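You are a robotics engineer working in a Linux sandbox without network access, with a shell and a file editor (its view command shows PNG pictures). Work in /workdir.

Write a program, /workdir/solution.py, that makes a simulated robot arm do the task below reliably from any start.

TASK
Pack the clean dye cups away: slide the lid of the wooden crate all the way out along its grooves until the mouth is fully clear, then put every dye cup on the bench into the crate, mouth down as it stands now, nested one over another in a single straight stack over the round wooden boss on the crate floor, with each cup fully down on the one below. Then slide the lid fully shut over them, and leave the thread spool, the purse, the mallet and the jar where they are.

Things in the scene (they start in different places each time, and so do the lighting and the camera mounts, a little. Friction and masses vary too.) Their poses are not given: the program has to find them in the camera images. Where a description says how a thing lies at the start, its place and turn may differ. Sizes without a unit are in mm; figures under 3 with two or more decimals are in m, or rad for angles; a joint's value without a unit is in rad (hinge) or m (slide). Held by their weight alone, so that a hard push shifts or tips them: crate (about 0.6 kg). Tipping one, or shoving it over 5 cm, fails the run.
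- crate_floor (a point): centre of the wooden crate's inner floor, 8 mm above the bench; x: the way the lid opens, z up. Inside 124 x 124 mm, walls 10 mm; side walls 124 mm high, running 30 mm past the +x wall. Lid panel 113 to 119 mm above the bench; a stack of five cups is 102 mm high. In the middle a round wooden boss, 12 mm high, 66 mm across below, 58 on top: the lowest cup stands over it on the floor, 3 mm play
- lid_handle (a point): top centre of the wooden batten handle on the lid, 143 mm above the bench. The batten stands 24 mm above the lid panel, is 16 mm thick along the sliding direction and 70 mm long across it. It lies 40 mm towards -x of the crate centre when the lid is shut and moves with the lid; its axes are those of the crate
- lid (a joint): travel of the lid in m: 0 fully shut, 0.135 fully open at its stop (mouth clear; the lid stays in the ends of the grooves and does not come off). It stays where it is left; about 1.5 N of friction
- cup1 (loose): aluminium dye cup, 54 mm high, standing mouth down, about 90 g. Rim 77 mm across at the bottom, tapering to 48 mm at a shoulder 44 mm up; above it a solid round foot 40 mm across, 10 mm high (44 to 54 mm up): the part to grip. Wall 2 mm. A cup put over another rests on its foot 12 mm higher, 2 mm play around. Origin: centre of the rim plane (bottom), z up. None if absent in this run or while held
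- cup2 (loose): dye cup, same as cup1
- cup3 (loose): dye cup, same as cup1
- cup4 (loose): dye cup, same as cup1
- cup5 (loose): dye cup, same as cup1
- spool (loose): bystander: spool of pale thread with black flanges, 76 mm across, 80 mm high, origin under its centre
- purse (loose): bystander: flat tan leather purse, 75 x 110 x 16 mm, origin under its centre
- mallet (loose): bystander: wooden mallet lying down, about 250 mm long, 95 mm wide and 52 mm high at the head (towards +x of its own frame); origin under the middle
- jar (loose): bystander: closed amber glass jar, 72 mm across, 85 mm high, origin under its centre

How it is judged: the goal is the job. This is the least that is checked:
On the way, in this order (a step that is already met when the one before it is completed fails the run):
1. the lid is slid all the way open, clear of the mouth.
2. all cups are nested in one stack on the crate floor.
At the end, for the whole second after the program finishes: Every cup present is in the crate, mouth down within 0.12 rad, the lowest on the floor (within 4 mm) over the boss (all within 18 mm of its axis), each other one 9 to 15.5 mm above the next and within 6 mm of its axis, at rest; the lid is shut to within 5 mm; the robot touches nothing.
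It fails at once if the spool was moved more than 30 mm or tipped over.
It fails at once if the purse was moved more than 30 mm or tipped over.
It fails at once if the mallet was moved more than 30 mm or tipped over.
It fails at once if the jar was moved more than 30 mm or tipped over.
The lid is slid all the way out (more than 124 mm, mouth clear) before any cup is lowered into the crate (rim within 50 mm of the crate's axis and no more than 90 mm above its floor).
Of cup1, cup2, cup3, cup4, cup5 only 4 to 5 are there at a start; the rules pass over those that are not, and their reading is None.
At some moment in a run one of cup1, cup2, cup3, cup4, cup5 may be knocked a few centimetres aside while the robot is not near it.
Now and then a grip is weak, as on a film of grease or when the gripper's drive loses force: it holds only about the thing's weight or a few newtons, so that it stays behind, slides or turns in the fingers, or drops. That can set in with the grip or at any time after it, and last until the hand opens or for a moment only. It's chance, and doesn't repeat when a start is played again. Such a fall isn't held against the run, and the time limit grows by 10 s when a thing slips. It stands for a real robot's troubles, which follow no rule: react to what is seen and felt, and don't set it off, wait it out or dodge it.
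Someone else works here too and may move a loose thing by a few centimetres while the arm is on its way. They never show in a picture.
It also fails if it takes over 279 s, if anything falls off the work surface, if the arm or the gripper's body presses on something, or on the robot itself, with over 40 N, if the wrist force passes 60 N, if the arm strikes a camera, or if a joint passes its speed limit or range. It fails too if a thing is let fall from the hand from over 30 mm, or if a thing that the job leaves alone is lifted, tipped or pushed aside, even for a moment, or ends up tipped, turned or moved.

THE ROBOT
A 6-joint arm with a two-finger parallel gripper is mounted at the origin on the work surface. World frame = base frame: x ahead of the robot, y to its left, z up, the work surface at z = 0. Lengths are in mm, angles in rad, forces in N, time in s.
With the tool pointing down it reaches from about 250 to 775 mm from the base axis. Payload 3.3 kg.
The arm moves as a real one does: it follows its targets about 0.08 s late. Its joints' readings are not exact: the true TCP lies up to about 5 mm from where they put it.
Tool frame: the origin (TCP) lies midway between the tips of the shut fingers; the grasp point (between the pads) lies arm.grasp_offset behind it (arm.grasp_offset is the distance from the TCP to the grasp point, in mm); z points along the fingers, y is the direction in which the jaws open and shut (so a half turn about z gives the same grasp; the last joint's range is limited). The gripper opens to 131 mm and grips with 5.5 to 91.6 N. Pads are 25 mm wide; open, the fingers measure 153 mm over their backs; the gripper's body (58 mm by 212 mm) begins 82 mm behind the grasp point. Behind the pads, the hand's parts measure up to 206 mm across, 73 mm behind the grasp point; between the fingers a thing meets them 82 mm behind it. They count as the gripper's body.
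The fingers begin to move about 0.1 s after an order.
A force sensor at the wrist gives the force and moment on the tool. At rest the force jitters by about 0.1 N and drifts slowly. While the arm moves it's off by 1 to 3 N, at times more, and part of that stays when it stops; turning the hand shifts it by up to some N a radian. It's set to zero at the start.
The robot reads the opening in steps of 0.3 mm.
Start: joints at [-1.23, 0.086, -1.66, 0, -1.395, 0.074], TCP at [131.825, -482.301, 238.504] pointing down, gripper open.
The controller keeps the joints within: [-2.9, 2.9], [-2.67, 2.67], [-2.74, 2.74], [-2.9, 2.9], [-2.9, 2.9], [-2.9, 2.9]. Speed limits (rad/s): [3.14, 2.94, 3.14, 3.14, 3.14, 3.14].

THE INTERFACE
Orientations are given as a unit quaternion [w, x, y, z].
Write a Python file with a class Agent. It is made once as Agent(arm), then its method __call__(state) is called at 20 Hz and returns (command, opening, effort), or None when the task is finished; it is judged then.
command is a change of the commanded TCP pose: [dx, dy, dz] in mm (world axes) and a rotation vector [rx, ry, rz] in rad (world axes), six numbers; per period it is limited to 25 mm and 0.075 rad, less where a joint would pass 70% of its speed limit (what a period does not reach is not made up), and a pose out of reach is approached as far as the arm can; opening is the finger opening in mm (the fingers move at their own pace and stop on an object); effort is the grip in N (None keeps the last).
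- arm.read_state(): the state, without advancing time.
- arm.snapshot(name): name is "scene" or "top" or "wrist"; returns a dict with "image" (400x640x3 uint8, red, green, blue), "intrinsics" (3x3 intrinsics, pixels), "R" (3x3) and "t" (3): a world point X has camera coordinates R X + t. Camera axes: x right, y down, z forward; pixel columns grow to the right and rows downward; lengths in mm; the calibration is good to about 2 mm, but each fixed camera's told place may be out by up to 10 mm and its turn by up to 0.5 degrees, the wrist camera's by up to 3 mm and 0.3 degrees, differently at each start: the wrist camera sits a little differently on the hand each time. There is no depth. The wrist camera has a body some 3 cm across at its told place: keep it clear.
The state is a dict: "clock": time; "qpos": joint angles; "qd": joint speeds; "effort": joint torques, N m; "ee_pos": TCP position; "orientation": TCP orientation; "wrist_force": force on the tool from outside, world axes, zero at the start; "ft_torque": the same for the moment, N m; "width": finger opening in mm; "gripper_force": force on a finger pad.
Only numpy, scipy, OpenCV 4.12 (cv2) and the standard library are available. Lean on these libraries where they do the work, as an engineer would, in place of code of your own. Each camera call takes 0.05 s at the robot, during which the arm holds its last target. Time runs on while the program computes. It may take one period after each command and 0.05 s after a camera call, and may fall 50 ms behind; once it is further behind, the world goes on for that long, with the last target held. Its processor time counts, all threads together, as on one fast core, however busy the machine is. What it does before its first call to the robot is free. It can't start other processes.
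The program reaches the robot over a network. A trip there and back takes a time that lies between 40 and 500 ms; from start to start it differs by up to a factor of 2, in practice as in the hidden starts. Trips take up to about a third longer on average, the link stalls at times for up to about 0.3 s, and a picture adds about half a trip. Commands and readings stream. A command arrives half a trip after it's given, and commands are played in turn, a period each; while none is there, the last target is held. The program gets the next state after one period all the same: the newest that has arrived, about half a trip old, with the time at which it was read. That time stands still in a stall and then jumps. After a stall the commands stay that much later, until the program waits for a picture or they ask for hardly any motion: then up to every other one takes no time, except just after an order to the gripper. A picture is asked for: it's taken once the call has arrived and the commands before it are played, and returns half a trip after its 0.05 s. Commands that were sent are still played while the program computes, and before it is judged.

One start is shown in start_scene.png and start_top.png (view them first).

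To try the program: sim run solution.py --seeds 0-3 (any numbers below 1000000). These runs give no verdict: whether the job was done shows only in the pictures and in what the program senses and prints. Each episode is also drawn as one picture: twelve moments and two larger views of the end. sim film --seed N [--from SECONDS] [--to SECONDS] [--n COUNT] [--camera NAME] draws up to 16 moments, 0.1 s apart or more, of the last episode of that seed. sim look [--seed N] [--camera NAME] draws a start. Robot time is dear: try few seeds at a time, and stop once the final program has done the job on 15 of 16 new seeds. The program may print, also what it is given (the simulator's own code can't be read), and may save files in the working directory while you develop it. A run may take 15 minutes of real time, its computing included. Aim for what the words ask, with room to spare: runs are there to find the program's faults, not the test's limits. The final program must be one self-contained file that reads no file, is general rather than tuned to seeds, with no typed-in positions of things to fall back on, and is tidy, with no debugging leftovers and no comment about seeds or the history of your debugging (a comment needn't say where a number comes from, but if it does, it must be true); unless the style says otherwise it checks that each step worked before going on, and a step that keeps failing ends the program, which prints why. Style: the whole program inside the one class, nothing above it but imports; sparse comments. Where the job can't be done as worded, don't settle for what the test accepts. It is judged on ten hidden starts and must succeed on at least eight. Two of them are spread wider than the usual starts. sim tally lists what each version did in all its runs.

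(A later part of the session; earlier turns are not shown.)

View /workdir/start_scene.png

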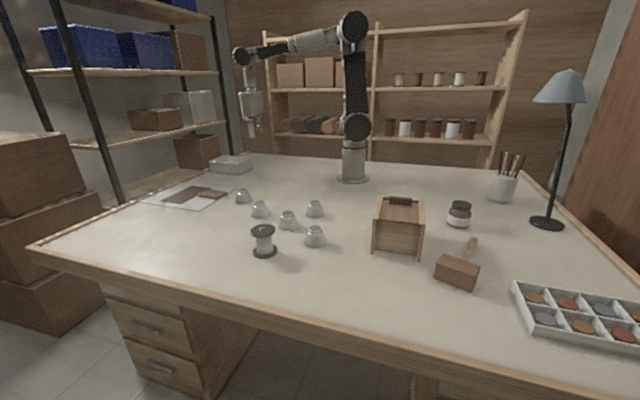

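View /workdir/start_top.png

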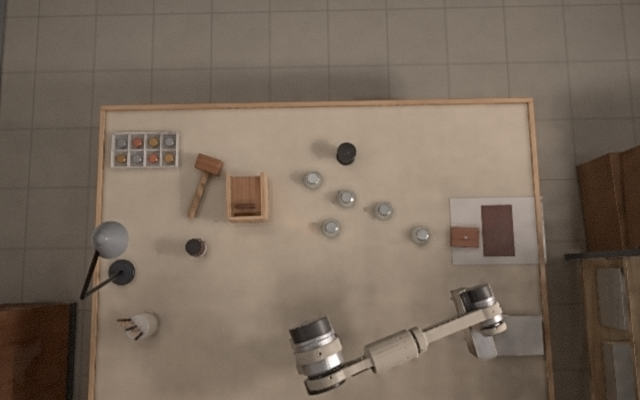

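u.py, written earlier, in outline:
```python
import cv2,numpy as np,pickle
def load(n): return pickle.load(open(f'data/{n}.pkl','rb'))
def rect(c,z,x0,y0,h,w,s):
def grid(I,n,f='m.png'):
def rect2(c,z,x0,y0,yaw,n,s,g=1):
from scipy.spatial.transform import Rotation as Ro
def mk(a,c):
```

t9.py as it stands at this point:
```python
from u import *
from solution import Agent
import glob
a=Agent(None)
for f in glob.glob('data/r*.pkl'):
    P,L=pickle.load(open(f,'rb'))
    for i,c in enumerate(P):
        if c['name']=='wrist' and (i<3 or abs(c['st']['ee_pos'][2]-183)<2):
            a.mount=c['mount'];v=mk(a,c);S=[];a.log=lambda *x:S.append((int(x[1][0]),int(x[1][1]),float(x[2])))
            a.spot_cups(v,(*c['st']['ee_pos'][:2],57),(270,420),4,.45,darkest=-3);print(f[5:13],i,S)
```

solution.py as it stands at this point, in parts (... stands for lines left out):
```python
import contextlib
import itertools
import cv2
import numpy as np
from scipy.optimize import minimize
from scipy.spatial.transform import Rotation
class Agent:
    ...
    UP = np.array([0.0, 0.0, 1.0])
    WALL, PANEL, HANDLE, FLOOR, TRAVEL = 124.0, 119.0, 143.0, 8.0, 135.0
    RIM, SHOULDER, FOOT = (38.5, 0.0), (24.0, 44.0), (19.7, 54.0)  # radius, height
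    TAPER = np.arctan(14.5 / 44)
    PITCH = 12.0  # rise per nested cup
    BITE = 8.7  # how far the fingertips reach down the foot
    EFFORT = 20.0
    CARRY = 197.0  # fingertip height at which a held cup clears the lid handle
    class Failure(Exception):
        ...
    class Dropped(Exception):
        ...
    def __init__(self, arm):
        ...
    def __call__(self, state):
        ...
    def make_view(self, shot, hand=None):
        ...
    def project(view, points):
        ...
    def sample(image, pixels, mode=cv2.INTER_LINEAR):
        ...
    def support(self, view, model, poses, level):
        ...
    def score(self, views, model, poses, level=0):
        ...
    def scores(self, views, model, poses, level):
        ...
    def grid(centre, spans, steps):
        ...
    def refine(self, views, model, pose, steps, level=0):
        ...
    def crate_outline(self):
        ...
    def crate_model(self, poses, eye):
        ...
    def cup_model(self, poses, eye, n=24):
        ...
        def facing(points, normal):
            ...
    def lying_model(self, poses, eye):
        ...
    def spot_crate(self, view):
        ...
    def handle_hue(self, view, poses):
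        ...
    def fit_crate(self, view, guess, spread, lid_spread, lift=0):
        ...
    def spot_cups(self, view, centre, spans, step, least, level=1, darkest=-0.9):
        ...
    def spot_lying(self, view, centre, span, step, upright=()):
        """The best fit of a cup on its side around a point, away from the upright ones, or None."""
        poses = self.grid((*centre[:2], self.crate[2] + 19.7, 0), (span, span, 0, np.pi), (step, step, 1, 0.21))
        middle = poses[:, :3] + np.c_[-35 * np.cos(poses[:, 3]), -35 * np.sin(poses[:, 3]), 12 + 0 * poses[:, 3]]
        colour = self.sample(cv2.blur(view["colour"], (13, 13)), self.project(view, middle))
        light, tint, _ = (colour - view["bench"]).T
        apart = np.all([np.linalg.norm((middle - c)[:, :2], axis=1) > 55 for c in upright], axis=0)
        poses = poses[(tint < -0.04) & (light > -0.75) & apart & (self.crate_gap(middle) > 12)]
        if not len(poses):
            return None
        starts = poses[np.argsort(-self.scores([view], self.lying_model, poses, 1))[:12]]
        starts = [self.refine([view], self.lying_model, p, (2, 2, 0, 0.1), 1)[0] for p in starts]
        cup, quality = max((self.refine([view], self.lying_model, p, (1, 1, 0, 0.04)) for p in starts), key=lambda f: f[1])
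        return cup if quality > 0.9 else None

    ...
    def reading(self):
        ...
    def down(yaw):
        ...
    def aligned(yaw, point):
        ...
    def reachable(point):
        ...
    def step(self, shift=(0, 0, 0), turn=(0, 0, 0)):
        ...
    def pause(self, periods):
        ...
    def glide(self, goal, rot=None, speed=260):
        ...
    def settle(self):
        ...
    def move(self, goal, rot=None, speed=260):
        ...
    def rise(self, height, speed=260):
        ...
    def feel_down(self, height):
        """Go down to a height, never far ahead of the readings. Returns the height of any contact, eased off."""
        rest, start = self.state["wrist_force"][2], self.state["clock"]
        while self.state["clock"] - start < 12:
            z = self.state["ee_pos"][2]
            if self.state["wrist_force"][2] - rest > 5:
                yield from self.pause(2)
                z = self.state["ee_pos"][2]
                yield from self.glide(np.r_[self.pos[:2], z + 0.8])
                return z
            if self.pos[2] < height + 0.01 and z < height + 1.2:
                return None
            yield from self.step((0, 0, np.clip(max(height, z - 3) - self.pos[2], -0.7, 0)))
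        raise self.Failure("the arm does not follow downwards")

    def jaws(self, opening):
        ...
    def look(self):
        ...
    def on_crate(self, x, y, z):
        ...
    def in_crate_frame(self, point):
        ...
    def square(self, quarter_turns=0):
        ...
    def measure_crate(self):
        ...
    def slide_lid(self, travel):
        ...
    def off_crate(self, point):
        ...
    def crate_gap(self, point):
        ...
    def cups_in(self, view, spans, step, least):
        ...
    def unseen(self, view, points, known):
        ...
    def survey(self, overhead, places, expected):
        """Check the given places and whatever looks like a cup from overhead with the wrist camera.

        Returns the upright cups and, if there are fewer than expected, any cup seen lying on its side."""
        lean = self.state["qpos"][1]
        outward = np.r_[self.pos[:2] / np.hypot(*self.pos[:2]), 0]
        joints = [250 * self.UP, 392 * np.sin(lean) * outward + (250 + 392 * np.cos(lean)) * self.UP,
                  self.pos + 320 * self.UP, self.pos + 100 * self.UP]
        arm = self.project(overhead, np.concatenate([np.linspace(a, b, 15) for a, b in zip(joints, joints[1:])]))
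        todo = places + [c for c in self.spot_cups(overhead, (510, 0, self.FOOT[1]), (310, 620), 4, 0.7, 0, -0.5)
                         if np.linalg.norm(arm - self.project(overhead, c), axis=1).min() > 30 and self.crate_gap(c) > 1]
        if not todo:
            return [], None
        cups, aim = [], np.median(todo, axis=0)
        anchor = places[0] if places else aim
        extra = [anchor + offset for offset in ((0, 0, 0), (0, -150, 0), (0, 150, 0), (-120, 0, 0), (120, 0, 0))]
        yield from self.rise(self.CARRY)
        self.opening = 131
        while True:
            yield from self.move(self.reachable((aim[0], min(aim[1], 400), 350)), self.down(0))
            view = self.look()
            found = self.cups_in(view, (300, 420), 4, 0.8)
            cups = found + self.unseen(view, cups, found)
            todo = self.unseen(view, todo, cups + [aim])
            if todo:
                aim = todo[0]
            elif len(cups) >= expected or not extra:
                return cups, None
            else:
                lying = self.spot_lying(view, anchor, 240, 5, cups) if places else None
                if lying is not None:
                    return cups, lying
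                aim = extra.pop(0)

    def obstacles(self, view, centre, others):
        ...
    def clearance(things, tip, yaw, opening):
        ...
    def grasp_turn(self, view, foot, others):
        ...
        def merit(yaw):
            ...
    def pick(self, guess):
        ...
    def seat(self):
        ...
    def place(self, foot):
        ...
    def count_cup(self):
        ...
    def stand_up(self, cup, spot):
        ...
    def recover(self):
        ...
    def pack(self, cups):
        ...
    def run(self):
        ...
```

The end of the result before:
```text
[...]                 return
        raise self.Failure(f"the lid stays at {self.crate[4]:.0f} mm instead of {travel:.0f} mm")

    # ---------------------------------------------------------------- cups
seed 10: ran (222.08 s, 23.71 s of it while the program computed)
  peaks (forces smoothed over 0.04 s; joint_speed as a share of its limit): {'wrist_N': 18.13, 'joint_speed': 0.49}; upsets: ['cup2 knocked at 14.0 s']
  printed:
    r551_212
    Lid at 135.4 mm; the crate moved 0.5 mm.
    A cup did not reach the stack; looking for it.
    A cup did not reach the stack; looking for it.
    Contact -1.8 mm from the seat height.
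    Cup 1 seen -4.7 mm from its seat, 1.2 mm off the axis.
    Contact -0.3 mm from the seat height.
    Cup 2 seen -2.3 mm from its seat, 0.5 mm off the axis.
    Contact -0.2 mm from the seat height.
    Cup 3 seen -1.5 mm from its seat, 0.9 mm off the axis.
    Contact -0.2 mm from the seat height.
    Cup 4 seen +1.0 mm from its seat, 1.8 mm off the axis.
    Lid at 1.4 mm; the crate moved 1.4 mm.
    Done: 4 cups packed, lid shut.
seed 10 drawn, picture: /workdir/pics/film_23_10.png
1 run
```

```bash
cd /workdir; cat > t13.py <<'E'
from u import *
from solution import Agent
import time
a=Agent(None)
P,L=load('r551_212')
for i,c in enumerate(P):
    p=c['st']['ee_pos'];x=''
    if p[2]>300 and i>3 and c['name']=='wrist':
        a.mount=c['mount'];a.crate=c['crate'];v=mk(a,c);t=time.time();cu=a.cups_in(v,(300,420),4,.8);t1=time.time();l=a.spot_lying(v,np.array([560,60,54]),240,5,cu);x=(len(cu),l,round(t1-t,1),round(time.time()-t1,1),np.round(v['bench'][1]-np.median(v['colour'][:300,:,1]),2))
    print(i,c['name'],round(c['st']['clock'],1),p.round(),x)
E
python3 t13.py
```

```text
0 top 0.2 [ 132. -482.  238.] 
1 wrist 4.0 [ 516. -165.  350.] 
2 wrist 7.0 [541. 215. 220.] 
3 wrist 8.0 [537. 215. 194.] 
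4 wrist 10.4 [537. 214. 194.] 
5 wrist 21.1 [554. 209. 201.] 
6 wrist 23.1 [616. -35. 183.] 
7 wrist 25.1 [663. -45.  65.] 
8 wrist 30.6 [553. 208. 189.] 
9 wrist 31.9 [523.  88. 189.] 
10 top 32.3 [523.  88. 189.] 
Traceback (most recent call last):
  File "/workdir/t13.py", line 9, in <module>
    a.mount=c['mount'];a.crate=c['crate'];v=mk(a,c);t=time.time();cu=a.cups_in(v,(300,420),4,.8);t1=time.time();l=a.spot_lying(v,np.array([560,60,54]),240,5,cu);x=(len(cu),l,round(t1-t,1),round(time.time()-t1,1),np.round(v['bench'][1]-np.median(v['colour'][:300,:,1]),2))
                                                                     ~~~~~~~~~^^^^^^^^^^^^^^^^^^
  File "/workdir/solution.py", line 435, in cups_in
    cups = self.spot_cups(view, (*self.pos[:2], self.crate[2] + self.FOOT[1]), spans, step, least)
                                  ~~~~~~~~^^^^
TypeError: 'NoneType' object is not subscriptable
```

```bash
cd /workdir; sed -i "s/a.mount=c\['mount'\];a.crate/a.pos=p;a.mount=c['mount'];a.crate/" t13.py; python3 t13.py | tail -n +12
```

```text
11 wrist 35.0 [ 510. -166.  351.] (3, array([556.02,  22.17,  22.92,   1.26]), 0.1, 0.6, np.float32(0.02))
12 wrist 37.8 [554. 208. 350.] (1, array([558.46,  22.16,  22.92,   1.26]), 0.1, 1.6, np.float32(0.02))
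13 wrist 41.5 [470. -95. 184.] 
14 wrist 42.9 [468. -96.  64.] 
15 top 47.5 [488. -26. 201.] 
16 wrist 49.6 [ 487. -236.  350.] (3, array([555.09,  22.  ,  22.92,   1.26]), 0.1, 0.6, np.float32(0.01))
17 wrist 52.2 [ 473. -111.  183.] 
18 wrist 53.6 [ 476. -110.   65.] 
19 wrist 58.8 [554. 209. 201.] 
20 wrist 64.4 [553. 210. 190.] 
21 wrist 65.7 [523.  88. 189.] 
22 wrist 68.6 [ 573. -239.  184.] 
23 wrist 69.9 [ 573. -239.   65.] 
24 wrist 75.7 [553. 209. 201.] 
25 wrist 81.0 [553. 209. 190.] 
26 wrist 82.3 [523.  88. 189.] 
27 wrist 86.2 [ 444. -416.  183.] 
28 wrist 87.6 [ 442. -418.   65.] 
29 wrist 94.1 [553. 209. 200.] 
30 wrist 99.2 [554. 210. 190.] 
31 wrist 100.5 [523.  88. 189.] 
32 top 100.9 [523.  88. 189.] 
33 wrist 103.1 [555.  22. 351.] (0, None, 0.1, 0.8, np.float32(0.02))
34 wrist 104.8 [555.  22. 350.] (0, None, 0.1, 0.9, np.float32(0.02))
35 wrist 107.5 [ 555. -129.  350.] (0, array([555.95,  21.56,  22.92,   1.27]), 0.1, 0.6, np.float32(0.02))
36 wrist 110.1 [556.  22. 184.] 
37 top 111.7 [556.  22. 184.] 
38 wrist 113.9 [556.  21. 351.] (0, None, 0.1, 0.9, np.float32(0.02))
39 wrist 115.6 [556.  21. 350.] (0, None, 0.1, 0.9, np.float32(0.02))
40 wrist 118.2 [ 555. -130.  350.] (0, array([555.54,  21.77,  22.92,   1.28]), 0.1, 0.6, np.float32(0.02))
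41 wrist 120.7 [556.  22. 184.] 
42 top 122.4 [556.  22. 184.] 
43 wrist 124.6 [556.  21. 351.] (0, None, 0.1, 0.9, np.float32(0.02))
44 wrist 126.3 [556.  21. 350.] (0, None, 0.1, 0.9, np.float32(0.02))
45 wrist 129.1 [ 555. -130.  350.] (0, None, 0.1, 0.6, np.float32(0.02))
46 wrist 132.1 [555. 172. 350.] (0, array([558.22,  22.82,  22.92,   1.27]), 0.1, 1.6, np.float32(0.02))
47 wrist 135.9 [558.  22. 183.] 
48 top 159.8 [ 572. -237.  175.] 
49 wrist 162.1 [ 565. -107.  351.] (0, None, 0.1, 0.6, np.float32(0.01))
50 wrist 165.3 [ 572. -238.  350.] (0, None, 0.1, 0.6, np.float32(0.01))
51 wrist 168.0 [ 569. -242.  184.] 
52 top 193.0 [ 572. -237.  174.] 
53 wrist 195.2 [ 571. -240.  351.] (1, None, 0.1, 0.6, np.float32(0.01))
54 wrist 196.8 [ 555. -255.  183.] 
55 wrist 198.1 [ 556. -255.   65.] 
56 wrist 204.0 [552. 209. 201.] 
57 wrist 208.9 [554. 209. 190.] 
58 wrist 210.2 [523.  89. 189.] 
59 top 210.5 [523.  89. 189.] 
60 wrist 220.5 [553. 210. 201.]
```

```bash
cd /workdir; cat > t14.py <<'E'
from u import *
src=open('solution.py').read().replace('return cup if quality > 0.9 else None','return cup, quality');exec(src)
import glob
a=Agent(None);I=[]
P,L=load('r551_212')
for i in (11,12,16,33,34,35,36,41,45,47,49,50,51):
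    c=P[i];p=c['st']['ee_pos'];a.pos=p;a.mount=c['mount'];a.crate=c['crate'];v=mk(a,c);cu=a.cups_in(v,(300,420),4,.8)
    l,q=a.spot_lying(v,p,*((240,5) if p[2]>300 else (60,3)),cu);print(i,l,round(q,2));I.append(draw(a,c,v,[(a.lying_model,l)],2)[100:560,400:1000])
grid(I[3:],4)
for f in glob.glob('data/r*.pkl'):
    if '551_212' in f: continue
    P,L=pickle.load(open(f,'rb'));c=P[1];p=c['st']['ee_pos'];a.pos=p;a.mount=c['mount'];a.crate=P[7]['crate']*[1,1,1,1,0];v=mk(a,c);cu=a.cups_in(v,(300,420),4,.8)
    print(f,a.spot_lying(v,p,300,5,cu))
E
python3 t14.py
```

View /workdir/m.png

```text
11 [556.01  22.13  22.92   1.26] 1.05
12 [558.43  22.05  22.92   1.26] 0.95
16 [509.09 -16.81  22.92  -2.98] 0.73
33 [772.4  -92.61  22.92   2.03] 0.66
34 [772.64 -92.08  22.92   2.03] 0.65
35 [555.9   21.41  22.92   1.27] 0.91
36 [562.31  20.46  22.92   1.16] 0.72
41 [569.08  21.67  22.92   1.27] 0.65
45 [555.17  22.07  22.92   1.3 ] 0.9
47 [557.47  21.32  22.92   1.27] 0.99
49 [ 533.22 -281.53   22.92   -2.59] 0.75
50 [ 569.23 -242.53   22.92    1.56] 1.12
51 [ 569.58 -242.79   22.92    1.56] 1.22
data/r562_319.pkl (array([ 485.11, -488.69,   23.01,   -2.49]), np.float64(0.849679369155613))
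data/r515_279.pkl (array([ 517.72, -489.24,   22.82,   -2.45]), np.float64(0.7397536070932557))
data/r519_307.pkl (array([ 485.16, -530.64,   23.3 ,    2.95]), np.float64(0.6350606100889902))
data/r524_216.pkl (array([ 368.29, -536.83,   22.83,    2.98]), np.float64(0.7177993573705421))
data/r455_149.pkl (array([ 471.59, -492.41,   22.65,   -2.46]), np.float64(0.7590537478471445))
data/r433_173.pkl (array([760.21, -67.45,  22.64,  -2.96]), np.float64(0.5061961474292865))
data/r561_319.pkl (array([ 481.74, -491.87,   23.03,   -2.54]), np.float64(0.8249858260316326))
data/r603_190.pkl (array([548.68, -53.2 ,  23.  ,  -0.36]), np.float64(0.8120497994070659))
data/r437_329.pkl (array([798.01, -28.16,  22.8 ,   1.15]), np.float64(0.6941897274705779))
data/r630_129.pkl (array([750.84, -94.46,  23.05,  -2.55]), np.float64(0.5143328549299043))
data/r563_180.pkl (array([ 434.21, -550.98,   22.88,    2.06]), np.float64(0.8523406077221499))
data/r433_209.pkl (array([ 554.46, -513.63,   22.57,    1.29]), np.float64(0.6791936106427391))
data/r525_387.pkl (array([ 417.07, -421.81,   23.01,    2.63]), np.float64(0.5276096576365951))
data/r607_295.pkl (array([ 350.47, -579.33,   23.13,    1.78]), np.float64(0.9055542045615903))
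```

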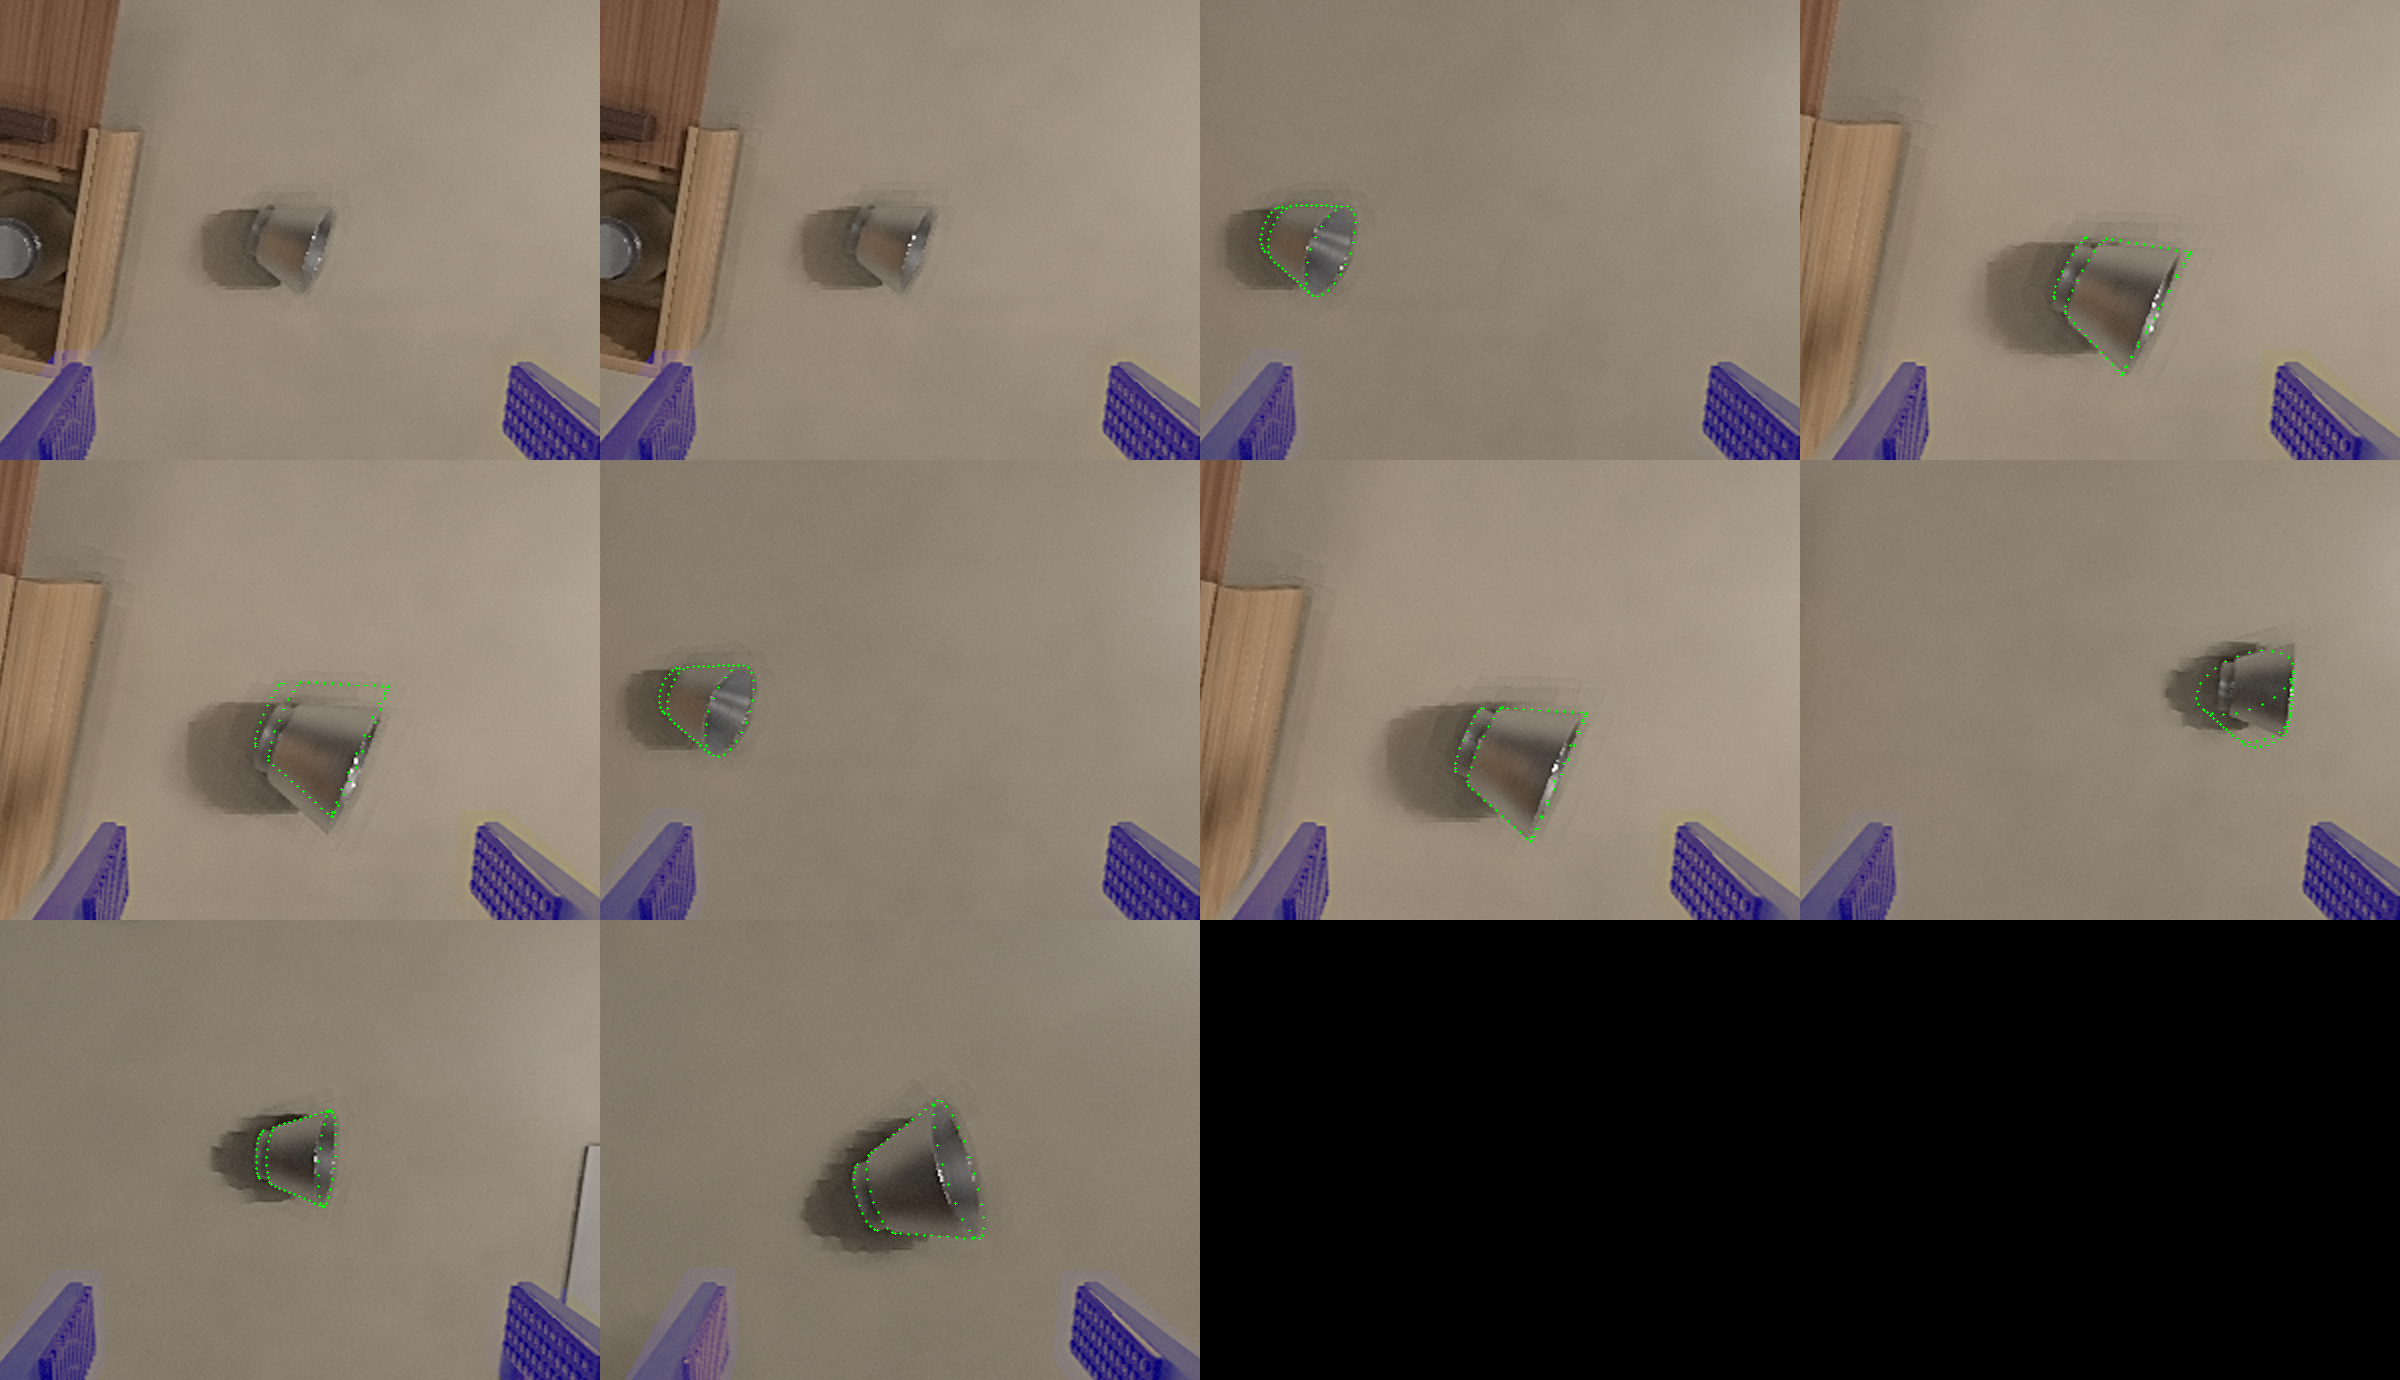

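```bash
cd /workdir; python3 - <<'E'
s=open('solution.py').read()
def rep(a,b):
    global s
    assert s.count(a)==1,(a,s.count(a)); s=s.replace(a,b)
a=s.index('        middle = poses[:, :3] + np.c_[-35');b=s.index('        if not len(poses):\n            return None')
s=s[:a]+'''        axis = np.c_[-0.95 * np.cos(poses[:, 3]), -0.95 * np.sin(poses[:, 3]), np.full(len(poses), 0.31)]
        middle, mouth = poses[:, :3] + 30 * axis, poses[:, :3] + 54 * axis
        colour = cv2.blur(view["colour"], (5, 5)) - np.float32(view["bench"])
        # The cone mirrors its surroundings, but the mouth always shows some bare grey metal.
        greyest = self.sample(cv2.erode(colour, np.ones((15, 15))), self.project(view, mouth))[:, 1]
        light, tint, _ = self.sample(cv2.blur(colour, (15, 15)), self.project(view, middle)).T
        apart = np.all([np.linalg.norm((middle - c)[:, :2], axis=1) > 55 for c in upright], axis=0)
        poses = poses[(greyest < -0.1) & (light > -0.8) & (tint < 0.2) & apart & (self.crate_gap(middle) > 12)]
'''+s[b:]
rep('start < 12:','start < 20:')
rep('''        extra = [anchor + offset for offset in ((0, 0, 0), (0, -150, 0), (0, 150, 0), (-120, 0, 0), (120, 0, 0))]''','''        extra = [anchor + offset for offset in ((0, -150, 0), (0, 150, 0), (-120, 0, 0), (120, 0, 0), (0, 0, 0))]''')
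open('solution.py','w').write(s)
E
time python3 t14.py
```

```text
11 [556.01  22.13  22.92   1.26] 1.05
12 [558.43  22.05  22.92   1.26] 0.95
16 [509.09 -16.81  22.92  -2.98] 0.73
33 [533.29  62.89  22.92   1.93] 0.58
34 [531.35  61.79  22.92   1.94] 0.61
35 [555.82  21.39  22.92   1.27] 0.91
36 [556.53  21.31  22.92   1.28] 0.95
41 [557.11  21.38  22.92   1.27] 0.94
45 [555.2   22.1   22.92   1.3 ] 0.9
47 [557.48  21.35  22.92   1.27] 0.99
49 [ 533.22 -281.53   22.92   -2.59] 0.75
50 [ 569.23 -242.53   22.92    1.56] 1.12
51 [ 569.58 -242.79   22.92    1.56] 1.22
data/r562_319.pkl (array([ 554.28, -501.53,   23.01,    1.22]), np.float64(0.5355984722775882))
data/r515_279.pkl (array([ 427.73, -498.1 ,   22.82,   -1.63]), np.float64(0.8413534150971244))
data/r519_307.pkl (array([776.1 , -97.08,  23.3 ,  -1.99]), np.float64(0.7918376391397705))
data/r524_216.pkl (array([ 368.29, -536.83,   22.83,    2.98]), np.float64(0.7177993573705421))
data/r455_149.pkl (array([ 471.74, -492.4 ,   22.65,   -2.46]), np.float64(0.7603963913088476))
data/r433_173.pkl (array([769.53, -53.68,  22.64,   3.24]), np.float64(0.6977857138134611))
data/r561_319.pkl (array([ 570.33, -533.17,   23.03,    0.24]), np.float64(0.6794262576491842))
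data/r603_190.pkl (array([548.68, -53.2 ,  23.  ,  -0.36]), np.float64(0.8120497994070659))
data/r437_329.pkl (array([798.01, -28.16,  22.8 ,   1.15]), np.float64(0.6941897274705779))
data/r630_129.pkl (array([ 441.36, -105.15,   23.05,    2.03]), np.float64(0.6108441096586646))
data/r563_180.pkl (array([ 434.21, -550.98,   22.88,    2.06]), np.float64(0.8523406077221499))
data/r433_209.pkl (array([ 554.46, -513.63,   22.57,    1.29]), np.float64(0.6791936106427391))
data/r525_387.pkl (array([ 535.43, -409.27,   23.01,    1.04]), np.float64(0.533873889086002))
data/r607_295.pkl (array([ 401.21, -662.62,   23.13,    0.03]), np.float64(1.1403203589538415))

real	0m26.050s
user	0m37.713s
sys	0m0.639s
```

```bash
cd /workdir; python3 - <<'E'
s=open('solution.py').read()
a=s.index('        starts = poses[np.argsort(-self.scores([view], self.lying');b=s.index('        cup, quality = max((self.refine([view], self.lying')
s=s[:a]+'''        scores, starts = self.scores([view], self.lying_model, poses, 1), []
        for _ in range(16):
            best = poses[np.argmax(scores)]
            scores[np.linalg.norm((poses - best) * (1, 1, 0, 30), axis=1) < 14] = -np.inf
            starts.append(self.refine([view], self.lying_model, best, (2, 2, 0, 0.1), 1)[0])
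'''+s[b:]
s=s.replace('self.spot_lying(view, anchor, 240, 5, cups)','self.spot_lying(view, anchor, 240, 4, cups)').replace('return cup if quality > 0.9 else None','return cup if quality > 0.85 else None')
open('solution.py','w').write(s)
E
sed -i 's/quality > 0.9 else/quality > 0.85 else/; s/(240,5)/(240,4)/' t14.py; time python3 t14.py | head -13
```

```text
11 [556.1   22.16  22.92   1.26] 1.05
12 [558.4   22.06  22.92   1.26] 0.95
16 [509.12 -16.84  22.92  -2.98] 0.73
33 [556.45  22.4   22.92   1.29] 0.88
34 [555.98  22.57  22.92   1.3 ] 0.86
35 [556.07  21.32  22.92   1.27] 0.91
36 [556.56  21.28  22.92   1.28] 0.95
41 [557.11  21.38  22.92   1.27] 0.94
45 [555.19  22.08  22.92   1.3 ] 0.9
47 [557.58  21.36  22.92   1.27] 0.99
49 [ 571.21 -240.46   22.92    1.55] 1.15
50 [ 570.12 -242.08   22.92    1.55] 1.12
51 [ 569.65 -242.8    22.92    1.55] 1.22

real	0m31.948s
user	0m44.119s
sys	0m0.592s
```

```bash
cd /workdir; sed -i 's/# The cone mirrors its surroundings, but the mouth always shows some bare grey metal./# The cone mirrors its surroundings, so look for bare grey metal at the mouth./' solution.py; md5sum solution.py; sim run solution.py --seeds 100-103 | tee b1.txt
```

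```text
a94a88d2d9a69e1b640d61e06cab5107  solution.py
seed 100: ran (108.7 s, 1.77 s of it while the program computed)
  peaks (forces smoothed over 0.04 s; joint_speed as a share of its limit): {'wrist_N': 26.91, 'joint_speed': 0.41}; upsets: ['cup4 knocked at 6.8 s']
  printed:
    Lid at 136.0 mm; the crate moved 0.3 mm.
    Contact -0.4 mm from the seat height.
    Cup 1 seen -3.8 mm from its seat, 1.7 mm off the axis.
    Contact -0.7 mm from the seat height.
    Cup 2 seen -1.8 mm from its seat, 0.2 mm off the axis.
    Contact -0.3 mm from the seat height.
    Cup 3 seen -1.3 mm from its seat, 0.6 mm off the axis.
    Contact -0.3 mm from the seat height.
    Cup 4 seen -2.0 mm from its seat, 1.5 mm off the axis.
    Lid at 0.4 mm; the crate moved 0.8 mm.
    Done: 4 cups packed, lid shut.
seed 101: ran (117.12 s, 1.39 s of it while the program computed)
  peaks (forces smoothed over 0.04 s; joint_speed as a share of its limit): {'wrist_N': 15.72, 'joint_speed': 0.39}; upsets: ['cup2 knocked at 25.5 s']
  printed:
    Lid at 135.2 mm; the crate moved 0.8 mm.
    Contact +0.2 mm from the seat height.
    Cup 1 seen -3.5 mm from its seat, 0.3 mm off the axis.
    Contact +0.2 mm from the seat height.
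    Cup 2 seen -1.9 mm from its seat, 0.8 mm off the axis.
    Contact +0.6 mm from the seat height.
    Cup 3 seen -0.4 mm from its seat, 0.5 mm off the axis.
    Contact +0.3 mm from the seat height.
    Cup 4 seen -1.1 mm from its seat, 0.6 mm off the axis.
    Contact -0.0 mm from the seat height.
    Cup 5 seen -1.4 mm from its seat, 0.5 mm off the axis.
    Lid at 0.1 mm; the crate moved 0.7 mm.
    Done: 5 cups packed, lid shut.
seed 102: ran (106.9 s, 1.65 s of it while the program computed)
  peaks (forces smoothed over 0.04 s; joint_speed as a share of its limit): {'wrist_N': 26.49, 'joint_speed': 0.41}; upsets: ['cup3 knocked at 9.1 s', 'cup1 was moved 26 mm at 62.3 s']
  printed:
    Lid at 134.8 mm; the crate moved 1.0 mm.
    Contact -0.2 mm from the seat height.
    Cup 1 seen -4.6 mm from its seat, 0.7 mm off the axis.
    Contact -2.0 mm from the seat height.
    Cup 2 seen -2.4 mm from its seat, 1.5 mm off the axis.
    Contact -0.1 mm from the seat height.
    Cup 3 seen -1.3 mm from its seat, 1.4 mm off the axis.
    Contact -0.3 mm from the seat height.
    Cup 4 seen -1.0 mm from its seat, 1.2 mm off the axis.
    Lid at -0.1 mm; the crate moved 0.3 mm.
    Done: 4 cups packed, lid shut.
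seed 103: ran (117.74 s, 1.58 s of it while the program computed)
  peaks (forces smoothed over 0.04 s; joint_speed as a share of its limit): {'wrist_N': 30.34, 'joint_speed': 0.4}; upsets: ['cup4 knocked at 19.6 s', 'cup1 was moved 18 mm at 27.2 s']
  printed:
    Lid at 135.3 mm; the crate moved 0.4 mm.
    Contact -0.4 mm from the seat height.
    Cup 1 seen -3.4 mm from its seat, 0.9 mm off the axis.
    Contact -1.1 mm from the seat height.
    Cup 2 seen -1.4 mm from its seat, 0.6 mm off the axis.
    Contact -1.9 mm from the seat height.
    Cup 3 seen -3.1 mm from its seat, 0.3 mm off the axis.
    Contact -0.2 mm from the seat height.
    Cup 4 seen -1.8 mm from its seat, 0.1 mm off the axis.
    Contact -0.6 mm from the seat height.
    Cup 5 seen -0.6 mm from its seat, 0.7 mm off the axis.
    Lid at -1.0 mm; the crate moved 0.2 mm.
    Done: 5 cups packed, lid shut.
seed 100 drawn, picture: /workdir/pics/film_27_100.png
seed 101 drawn, picture: /workdir/pics/film_27_101.png
seed 102 drawn, picture: /workdir/pics/film_27_102.png
seed 103 drawn, picture: /workdir/pics/film_27_103.png
4 run
```

```bash
cd /workdir; sim run solution.py --seeds 104-107 > b2.txt; sim run solution.py --seeds 108-111 > b3.txt; sim run solution.py --seeds 112-115 > b4.txt; grep -hvE "Contact|Cup . seen" b2.txt b3.txt b4.txt; echo; grep -h Contact b?.txt | awk '{print $2}' | sort -g | tr '\n' ' '; echo; grep -h "Cup . seen" b?.txt | awk '{print $4}' | sort -g | sed -n '1,3p;$p'; grep -h "Cup . seen" b?.txt | awk '{print $9}' | sort -g | tail -3
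```

```text
seed 104: ran (109.04 s, 1.57 s of it while the program computed)
  peaks (forces smoothed over 0.04 s; joint_speed as a share of its limit): {'wrist_N': 21.08, 'joint_speed': 0.4}; upsets: ['cup1 knocked at 35.5 s']
  printed:
    Lid at 135.2 mm; the crate moved 0.1 mm.
    Lid at -0.9 mm; the crate moved 0.5 mm.
    Done: 5 cups packed, lid shut.
seed 105: ran (115.87 s, 1.72 s of it while the program computed)
  peaks (forces smoothed over 0.04 s; joint_speed as a share of its limit): {'wrist_N': 21.65, 'joint_speed': 0.4}; upsets: ['cup3 knocked at 24.4 s', 'cup1 was moved 29 mm at 27.6 s']
  printed:
    Lid at 135.2 mm; the crate moved 0.0 mm.
    Lid at -0.0 mm; the crate moved 0.3 mm.
    Done: 5 cups packed, lid shut.
seed 106: ran (108.03 s, 1.65 s of it while the program computed)
  peaks (forces smoothed over 0.04 s; joint_speed as a share of its limit): {'wrist_N': 21.4, 'joint_speed': 0.4}; upsets: ['cup2 knocked at 48.2 s']
  printed:
    Lid at 135.0 mm; the crate moved 0.2 mm.
    Lid at -0.1 mm; the crate moved 0.4 mm.
    Done: 5 cups packed, lid shut.
seed 107: ran (128.93 s, 6.9 s of it while the program computed)
  peaks (forces smoothed over 0.04 s; joint_speed as a share of its limit): {'wrist_N': 31.25, 'joint_speed': 0.4}; upsets: ['cup2 knocked at 49.6 s']
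  printed:
    Lid at 134.2 mm; the crate moved 0.6 mm.
    A cup did not reach the stack; looking for it.
    Lid at 0.1 mm; the crate moved 1.1 mm.
    Done: 5 cups packed, lid shut.
seed 104 drawn, picture: /workdir/pics/film_31_104.png
seed 105 drawn, picture: /workdir/pics/film_31_105.png
seed 106 drawn, picture: /workdir/pics/film_31_106.png
seed 107 drawn, picture: /workdir/pics/film_31_107.png
4 run
seed 108: ran (114.45 s, 1.63 s of it while the program computed)
  peaks (forces smoothed over 0.04 s; joint_speed as a share of its limit): {'wrist_N': 24.85, 'joint_speed': 0.4}; upsets: ['cup1 was moved 27 mm at 38.5 s', 'cup3 knocked at 45.2 s']
  printed:
    Lid at 134.8 mm; the crate moved 0.5 mm.
    Lid at 0.4 mm; the crate moved 0.9 mm.
    Done: 5 cups packed, lid shut.
seed 109: ran (95.24 s, 1.32 s of it while the program computed)
  peaks (forces smoothed over 0.04 s; joint_speed as a share of its limit): {'wrist_N': 28.8, 'joint_speed': 0.41}
  printed:
    Lid at 135.0 mm; the crate moved 0.4 mm.
    Lid at -0.0 mm; the crate moved 0.2 mm.
    Done: 4 cups packed, lid shut.
seed 110: ran (130.75 s, 7.12 s of it while the program computed)
  peaks (forces smoothed over 0.04 s; joint_speed as a share of its limit): {'wrist_N': 18.7, 'joint_speed': 0.39}; upsets: ['cup3 knocked at 49.9 s']
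  printed:
    Lid at 134.9 mm; the crate moved 0.9 mm.
    A cup did not reach the stack; looking for it.
    Lid at -0.4 mm; the crate moved 0.2 mm.
    Done: 5 cups packed, lid shut.
seed 111: ran (113.96 s, 1.62 s of it while the program computed)
  peaks (forces smoothed over 0.04 s; joint_speed as a share of its limit): {'wrist_N': 20.44, 'joint_speed': 0.4}; upsets: ['cup1 knocked at 10.8 s']
  printed:
    Lid at 135.5 mm; the crate moved 0.9 mm.
    Lid at 0.6 mm; the crate moved 1.1 mm.
    Done: 5 cups packed, lid shut.
seed 108 drawn, picture: /workdir/pics/film_35_108.png
seed 109 drawn, picture: /workdir/pics/film_35_109.png
seed 110 drawn, picture: /workdir/pics/film_35_110.png
seed 111 drawn, picture: /workdir/pics/film_35_111.png
4 run
seed 112: ran (124.38 s, 1.65 s of it while the program computed)
  peaks (forces smoothed over 0.04 s; joint_speed as a share of its limit): {'wrist_N': 19.33, 'joint_speed': 0.41}; upsets: ['cup1 knocked at 45.0 s']
  printed:
    Lid at 134.2 mm; the crate moved 1.3 mm.
    Lid at -0.5 mm; the crate moved 0.7 mm.
    Done: 5 cups packed, lid shut.
seed 113: ran (107.93 s, 1.52 s of it while the program computed)
  peaks (forces smoothed over 0.04 s; joint_speed as a share of its limit): {'wrist_N': 22.78, 'joint_speed': 0.4}
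  printed:
    Lid at 134.8 mm; the crate moved 0.2 mm.
    Lid at 0.0 mm; the crate moved 0.8 mm.
    Done: 5 cups packed, lid shut.
seed 114: ran (105.45 s, 1.73 s of it while the program computed)
  peaks (forces smoothed over 0.04 s; joint_speed as a share of its limit): {'wrist_N': 15.88, 'joint_speed': 0.39}; upsets: ['cup2 knocked at 7.5 s']
  printed:
    Lid at 133.4 mm; the crate moved 0.3 mm.
    Lid at -0.2 mm; the crate moved 0.9 mm.
    Done: 5 cups packed, lid shut.
seed 115: stopped at 100.57 s: the force at the wrist passed 60 N (100.57 s, 1.57 s of it while the program computed)
  peaks (forces smoothed over 0.04 s; joint_speed as a share of its limit): {'wrist_N': 61.11, 'joint_speed': 0.4}; upsets: ['cup1 knocked at 28.6 s']
  printed:
    Lid at 134.1 mm; the crate moved 0.8 mm.
seed 112 drawn, picture: /workdir/pics/film_39_112.png
seed 113 drawn, picture: /workdir/pics/film_39_113.png
seed 114 drawn, picture: /workdir/pics/film_39_114.png
seed 115 drawn, picture: /workdir/pics/film_39_115.png
4 run

-2.0 -2.0 -1.9 -1.9 -1.8 -1.8 -1.8 -1.8 -1.7 -1.7 -1.1 -1.1 -1.0 -0.9 -0.8 -0.7 -0.7 -0.6 -0.6 -0.6 -0.6 -0.6 -0.6 -0.6 -0.5 -0.5 -0.5 -0.4 -0.4 -0.4 -0.4 -0.4 -0.4 -0.3 -0.3 -0.3 -0.3 -0.3 -0.3 -0.3 -0.3 -0.3 -0.2 -0.2 -0.2 -0.2 -0.2 -0.2 -0.1 -0.1 -0.1 -0.1 -0.1 +0.0 +0.0 +0.0 -0.0 -0.0 +0.1 +0.1 +0.1 +0.1 +0.1 +0.1 +0.2 +0.2 +0.2 +0.2 +0.3 +0.3 +0.4 +0.4 +0.5 +0.6 +2.8 +4.8 
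-6.0
-4.6
-4.6
+4.9
4.4
4.5
5.2
```

```bash
cd /workdir; sed -n '/seed 115: /,$p' b4.txt; cat b?.txt | grep -E "^seed .*: |Contact \+[24]|seen (-6|\+[2-9])|, [3-9]\.. mm off|did not" | cut -c1-70; sim film --seed 115 --from 95 --to 100.6 --n 16 --camera wrist
```

View /workdir/pics/film_39_115.png

```text
seed 115: stopped at 100.57 s: the force at the wrist passed 60 N (100.57 s, 1.57 s of it while the program computed)
  peaks (forces smoothed over 0.04 s; joint_speed as a share of its limit): {'wrist_N': 61.11, 'joint_speed': 0.4}; upsets: ['cup1 knocked at 28.6 s']
  printed:
    Lid at 134.1 mm; the crate moved 0.8 mm.
    Contact -0.2 mm from the seat height.
    Cup 1 seen -2.6 mm from its seat, 0.7 mm off the axis.
    Contact -0.6 mm from the seat height.
    Cup 2 seen -1.8 mm from its seat, 1.1 mm off the axis.
    Contact -1.8 mm from the seat height.
    Cup 3 seen -0.4 mm from its seat, 1.1 mm off the axis.
    Contact -1.7 mm from the seat height.
    Cup 4 seen +0.1 mm from its seat, 3.6 mm off the axis.
seed 112 drawn, picture: /workdir/pics/film_39_112.png
seed 113 drawn, picture: /workdir/pics/film_39_113.png
seed 114 drawn, picture: /workdir/pics/film_39_114.png
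seed 115 drawn, picture: /workdir/pics/film_39_115.png
4 run
seed 100: ran (108.7 s, 1.77 s of it while the program computed)
seed 101: ran (117.12 s, 1.39 s of it while the program computed)
seed 102: ran (106.9 s, 1.65 s of it while the program computed)
seed 103: ran (117.74 s, 1.58 s of it while the program computed)
seed 100 drawn, picture: /workdir/pics/film_27_100.png
seed 101 drawn, picture: /workdir/pics/film_27_101.png
seed 102 drawn, picture: /workdir/pics/film_27_102.png
seed 103 drawn, picture: /workdir/pics/film_27_103.png
seed 104: ran (109.04 s, 1.57 s of it while the program computed)
    Cup 1 seen +4.9 mm from its seat, 1.7 mm off the axis.
seed 105: ran (115.87 s, 1.72 s of it while the program computed)
    Contact +2.8 mm from the seat height.
seed 106: ran (108.03 s, 1.65 s of it while the program computed)
seed 107: ran (128.93 s, 6.9 s of it while the program computed)
    A cup did not reach the stack; looking for it.
    Cup 2 seen -0.2 mm from its seat, 5.2 mm off the axis.
seed 104 drawn, picture: /workdir/pics/film_31_104.png
seed 105 drawn, picture: /workdir/pics/film_31_105.png
seed 106 drawn, picture: /workdir/pics/film_31_106.png
seed 107 drawn, picture: /workdir/pics/film_31_107.png
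seed 108: ran (114.45 s, 1.63 s of it while the program computed)
seed 109: ran (95.24 s, 1.32 s of it while the program computed)
    Cup 2 seen -1.9 mm from its seat, 3.2 mm off the axis.
    Contact +4.8 mm from the seat height.
seed 110: ran (130.75 s, 7.12 s of it while the program computed)
    A cup did not reach the stack; looking for it.
    Cup 2 seen -1.3 mm from its seat, 4.4 mm off the axis.
seed 111: ran (113.96 s, 1.62 s of it while the program computed)
    Cup 1 seen -6.0 mm from its seat, 0.5 mm off the axis.
    Cup 5 seen -1.7 mm from its seat, 4.5 mm off the axis.
seed 108 drawn, picture: /workdir/pics/film_35_108.png
seed 109 drawn, picture: /workdir/pics/film_35_109.png
seed 110 drawn, picture: /workdir/pics/film_35_110.png
seed 111 drawn, picture: /workdir/pics/film_35_111.png
seed 112: ran (124.38 s, 1.65 s of it while the program computed)
seed 113: ran (107.93 s, 1.52 s of it while the program computed)
seed 114: ran (105.45 s, 1.73 s of it while the program computed)
seed 115: stopped at 100.57 s: the force at the wrist passed 60 N (100
    Cup 4 seen +0.1 mm from its seat, 3.6 mm off the axis.
seed 112 drawn, picture: /workdir/pics/film_39_112.png
seed 113 drawn, picture: /workdir/pics/film_39_113.png
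seed 114 drawn, picture: /workdir/pics/film_39_114.png
seed 115 drawn, picture: /workdir/pics/film_39_115.png
picture: /workdir/pics/part_2_115.png
```

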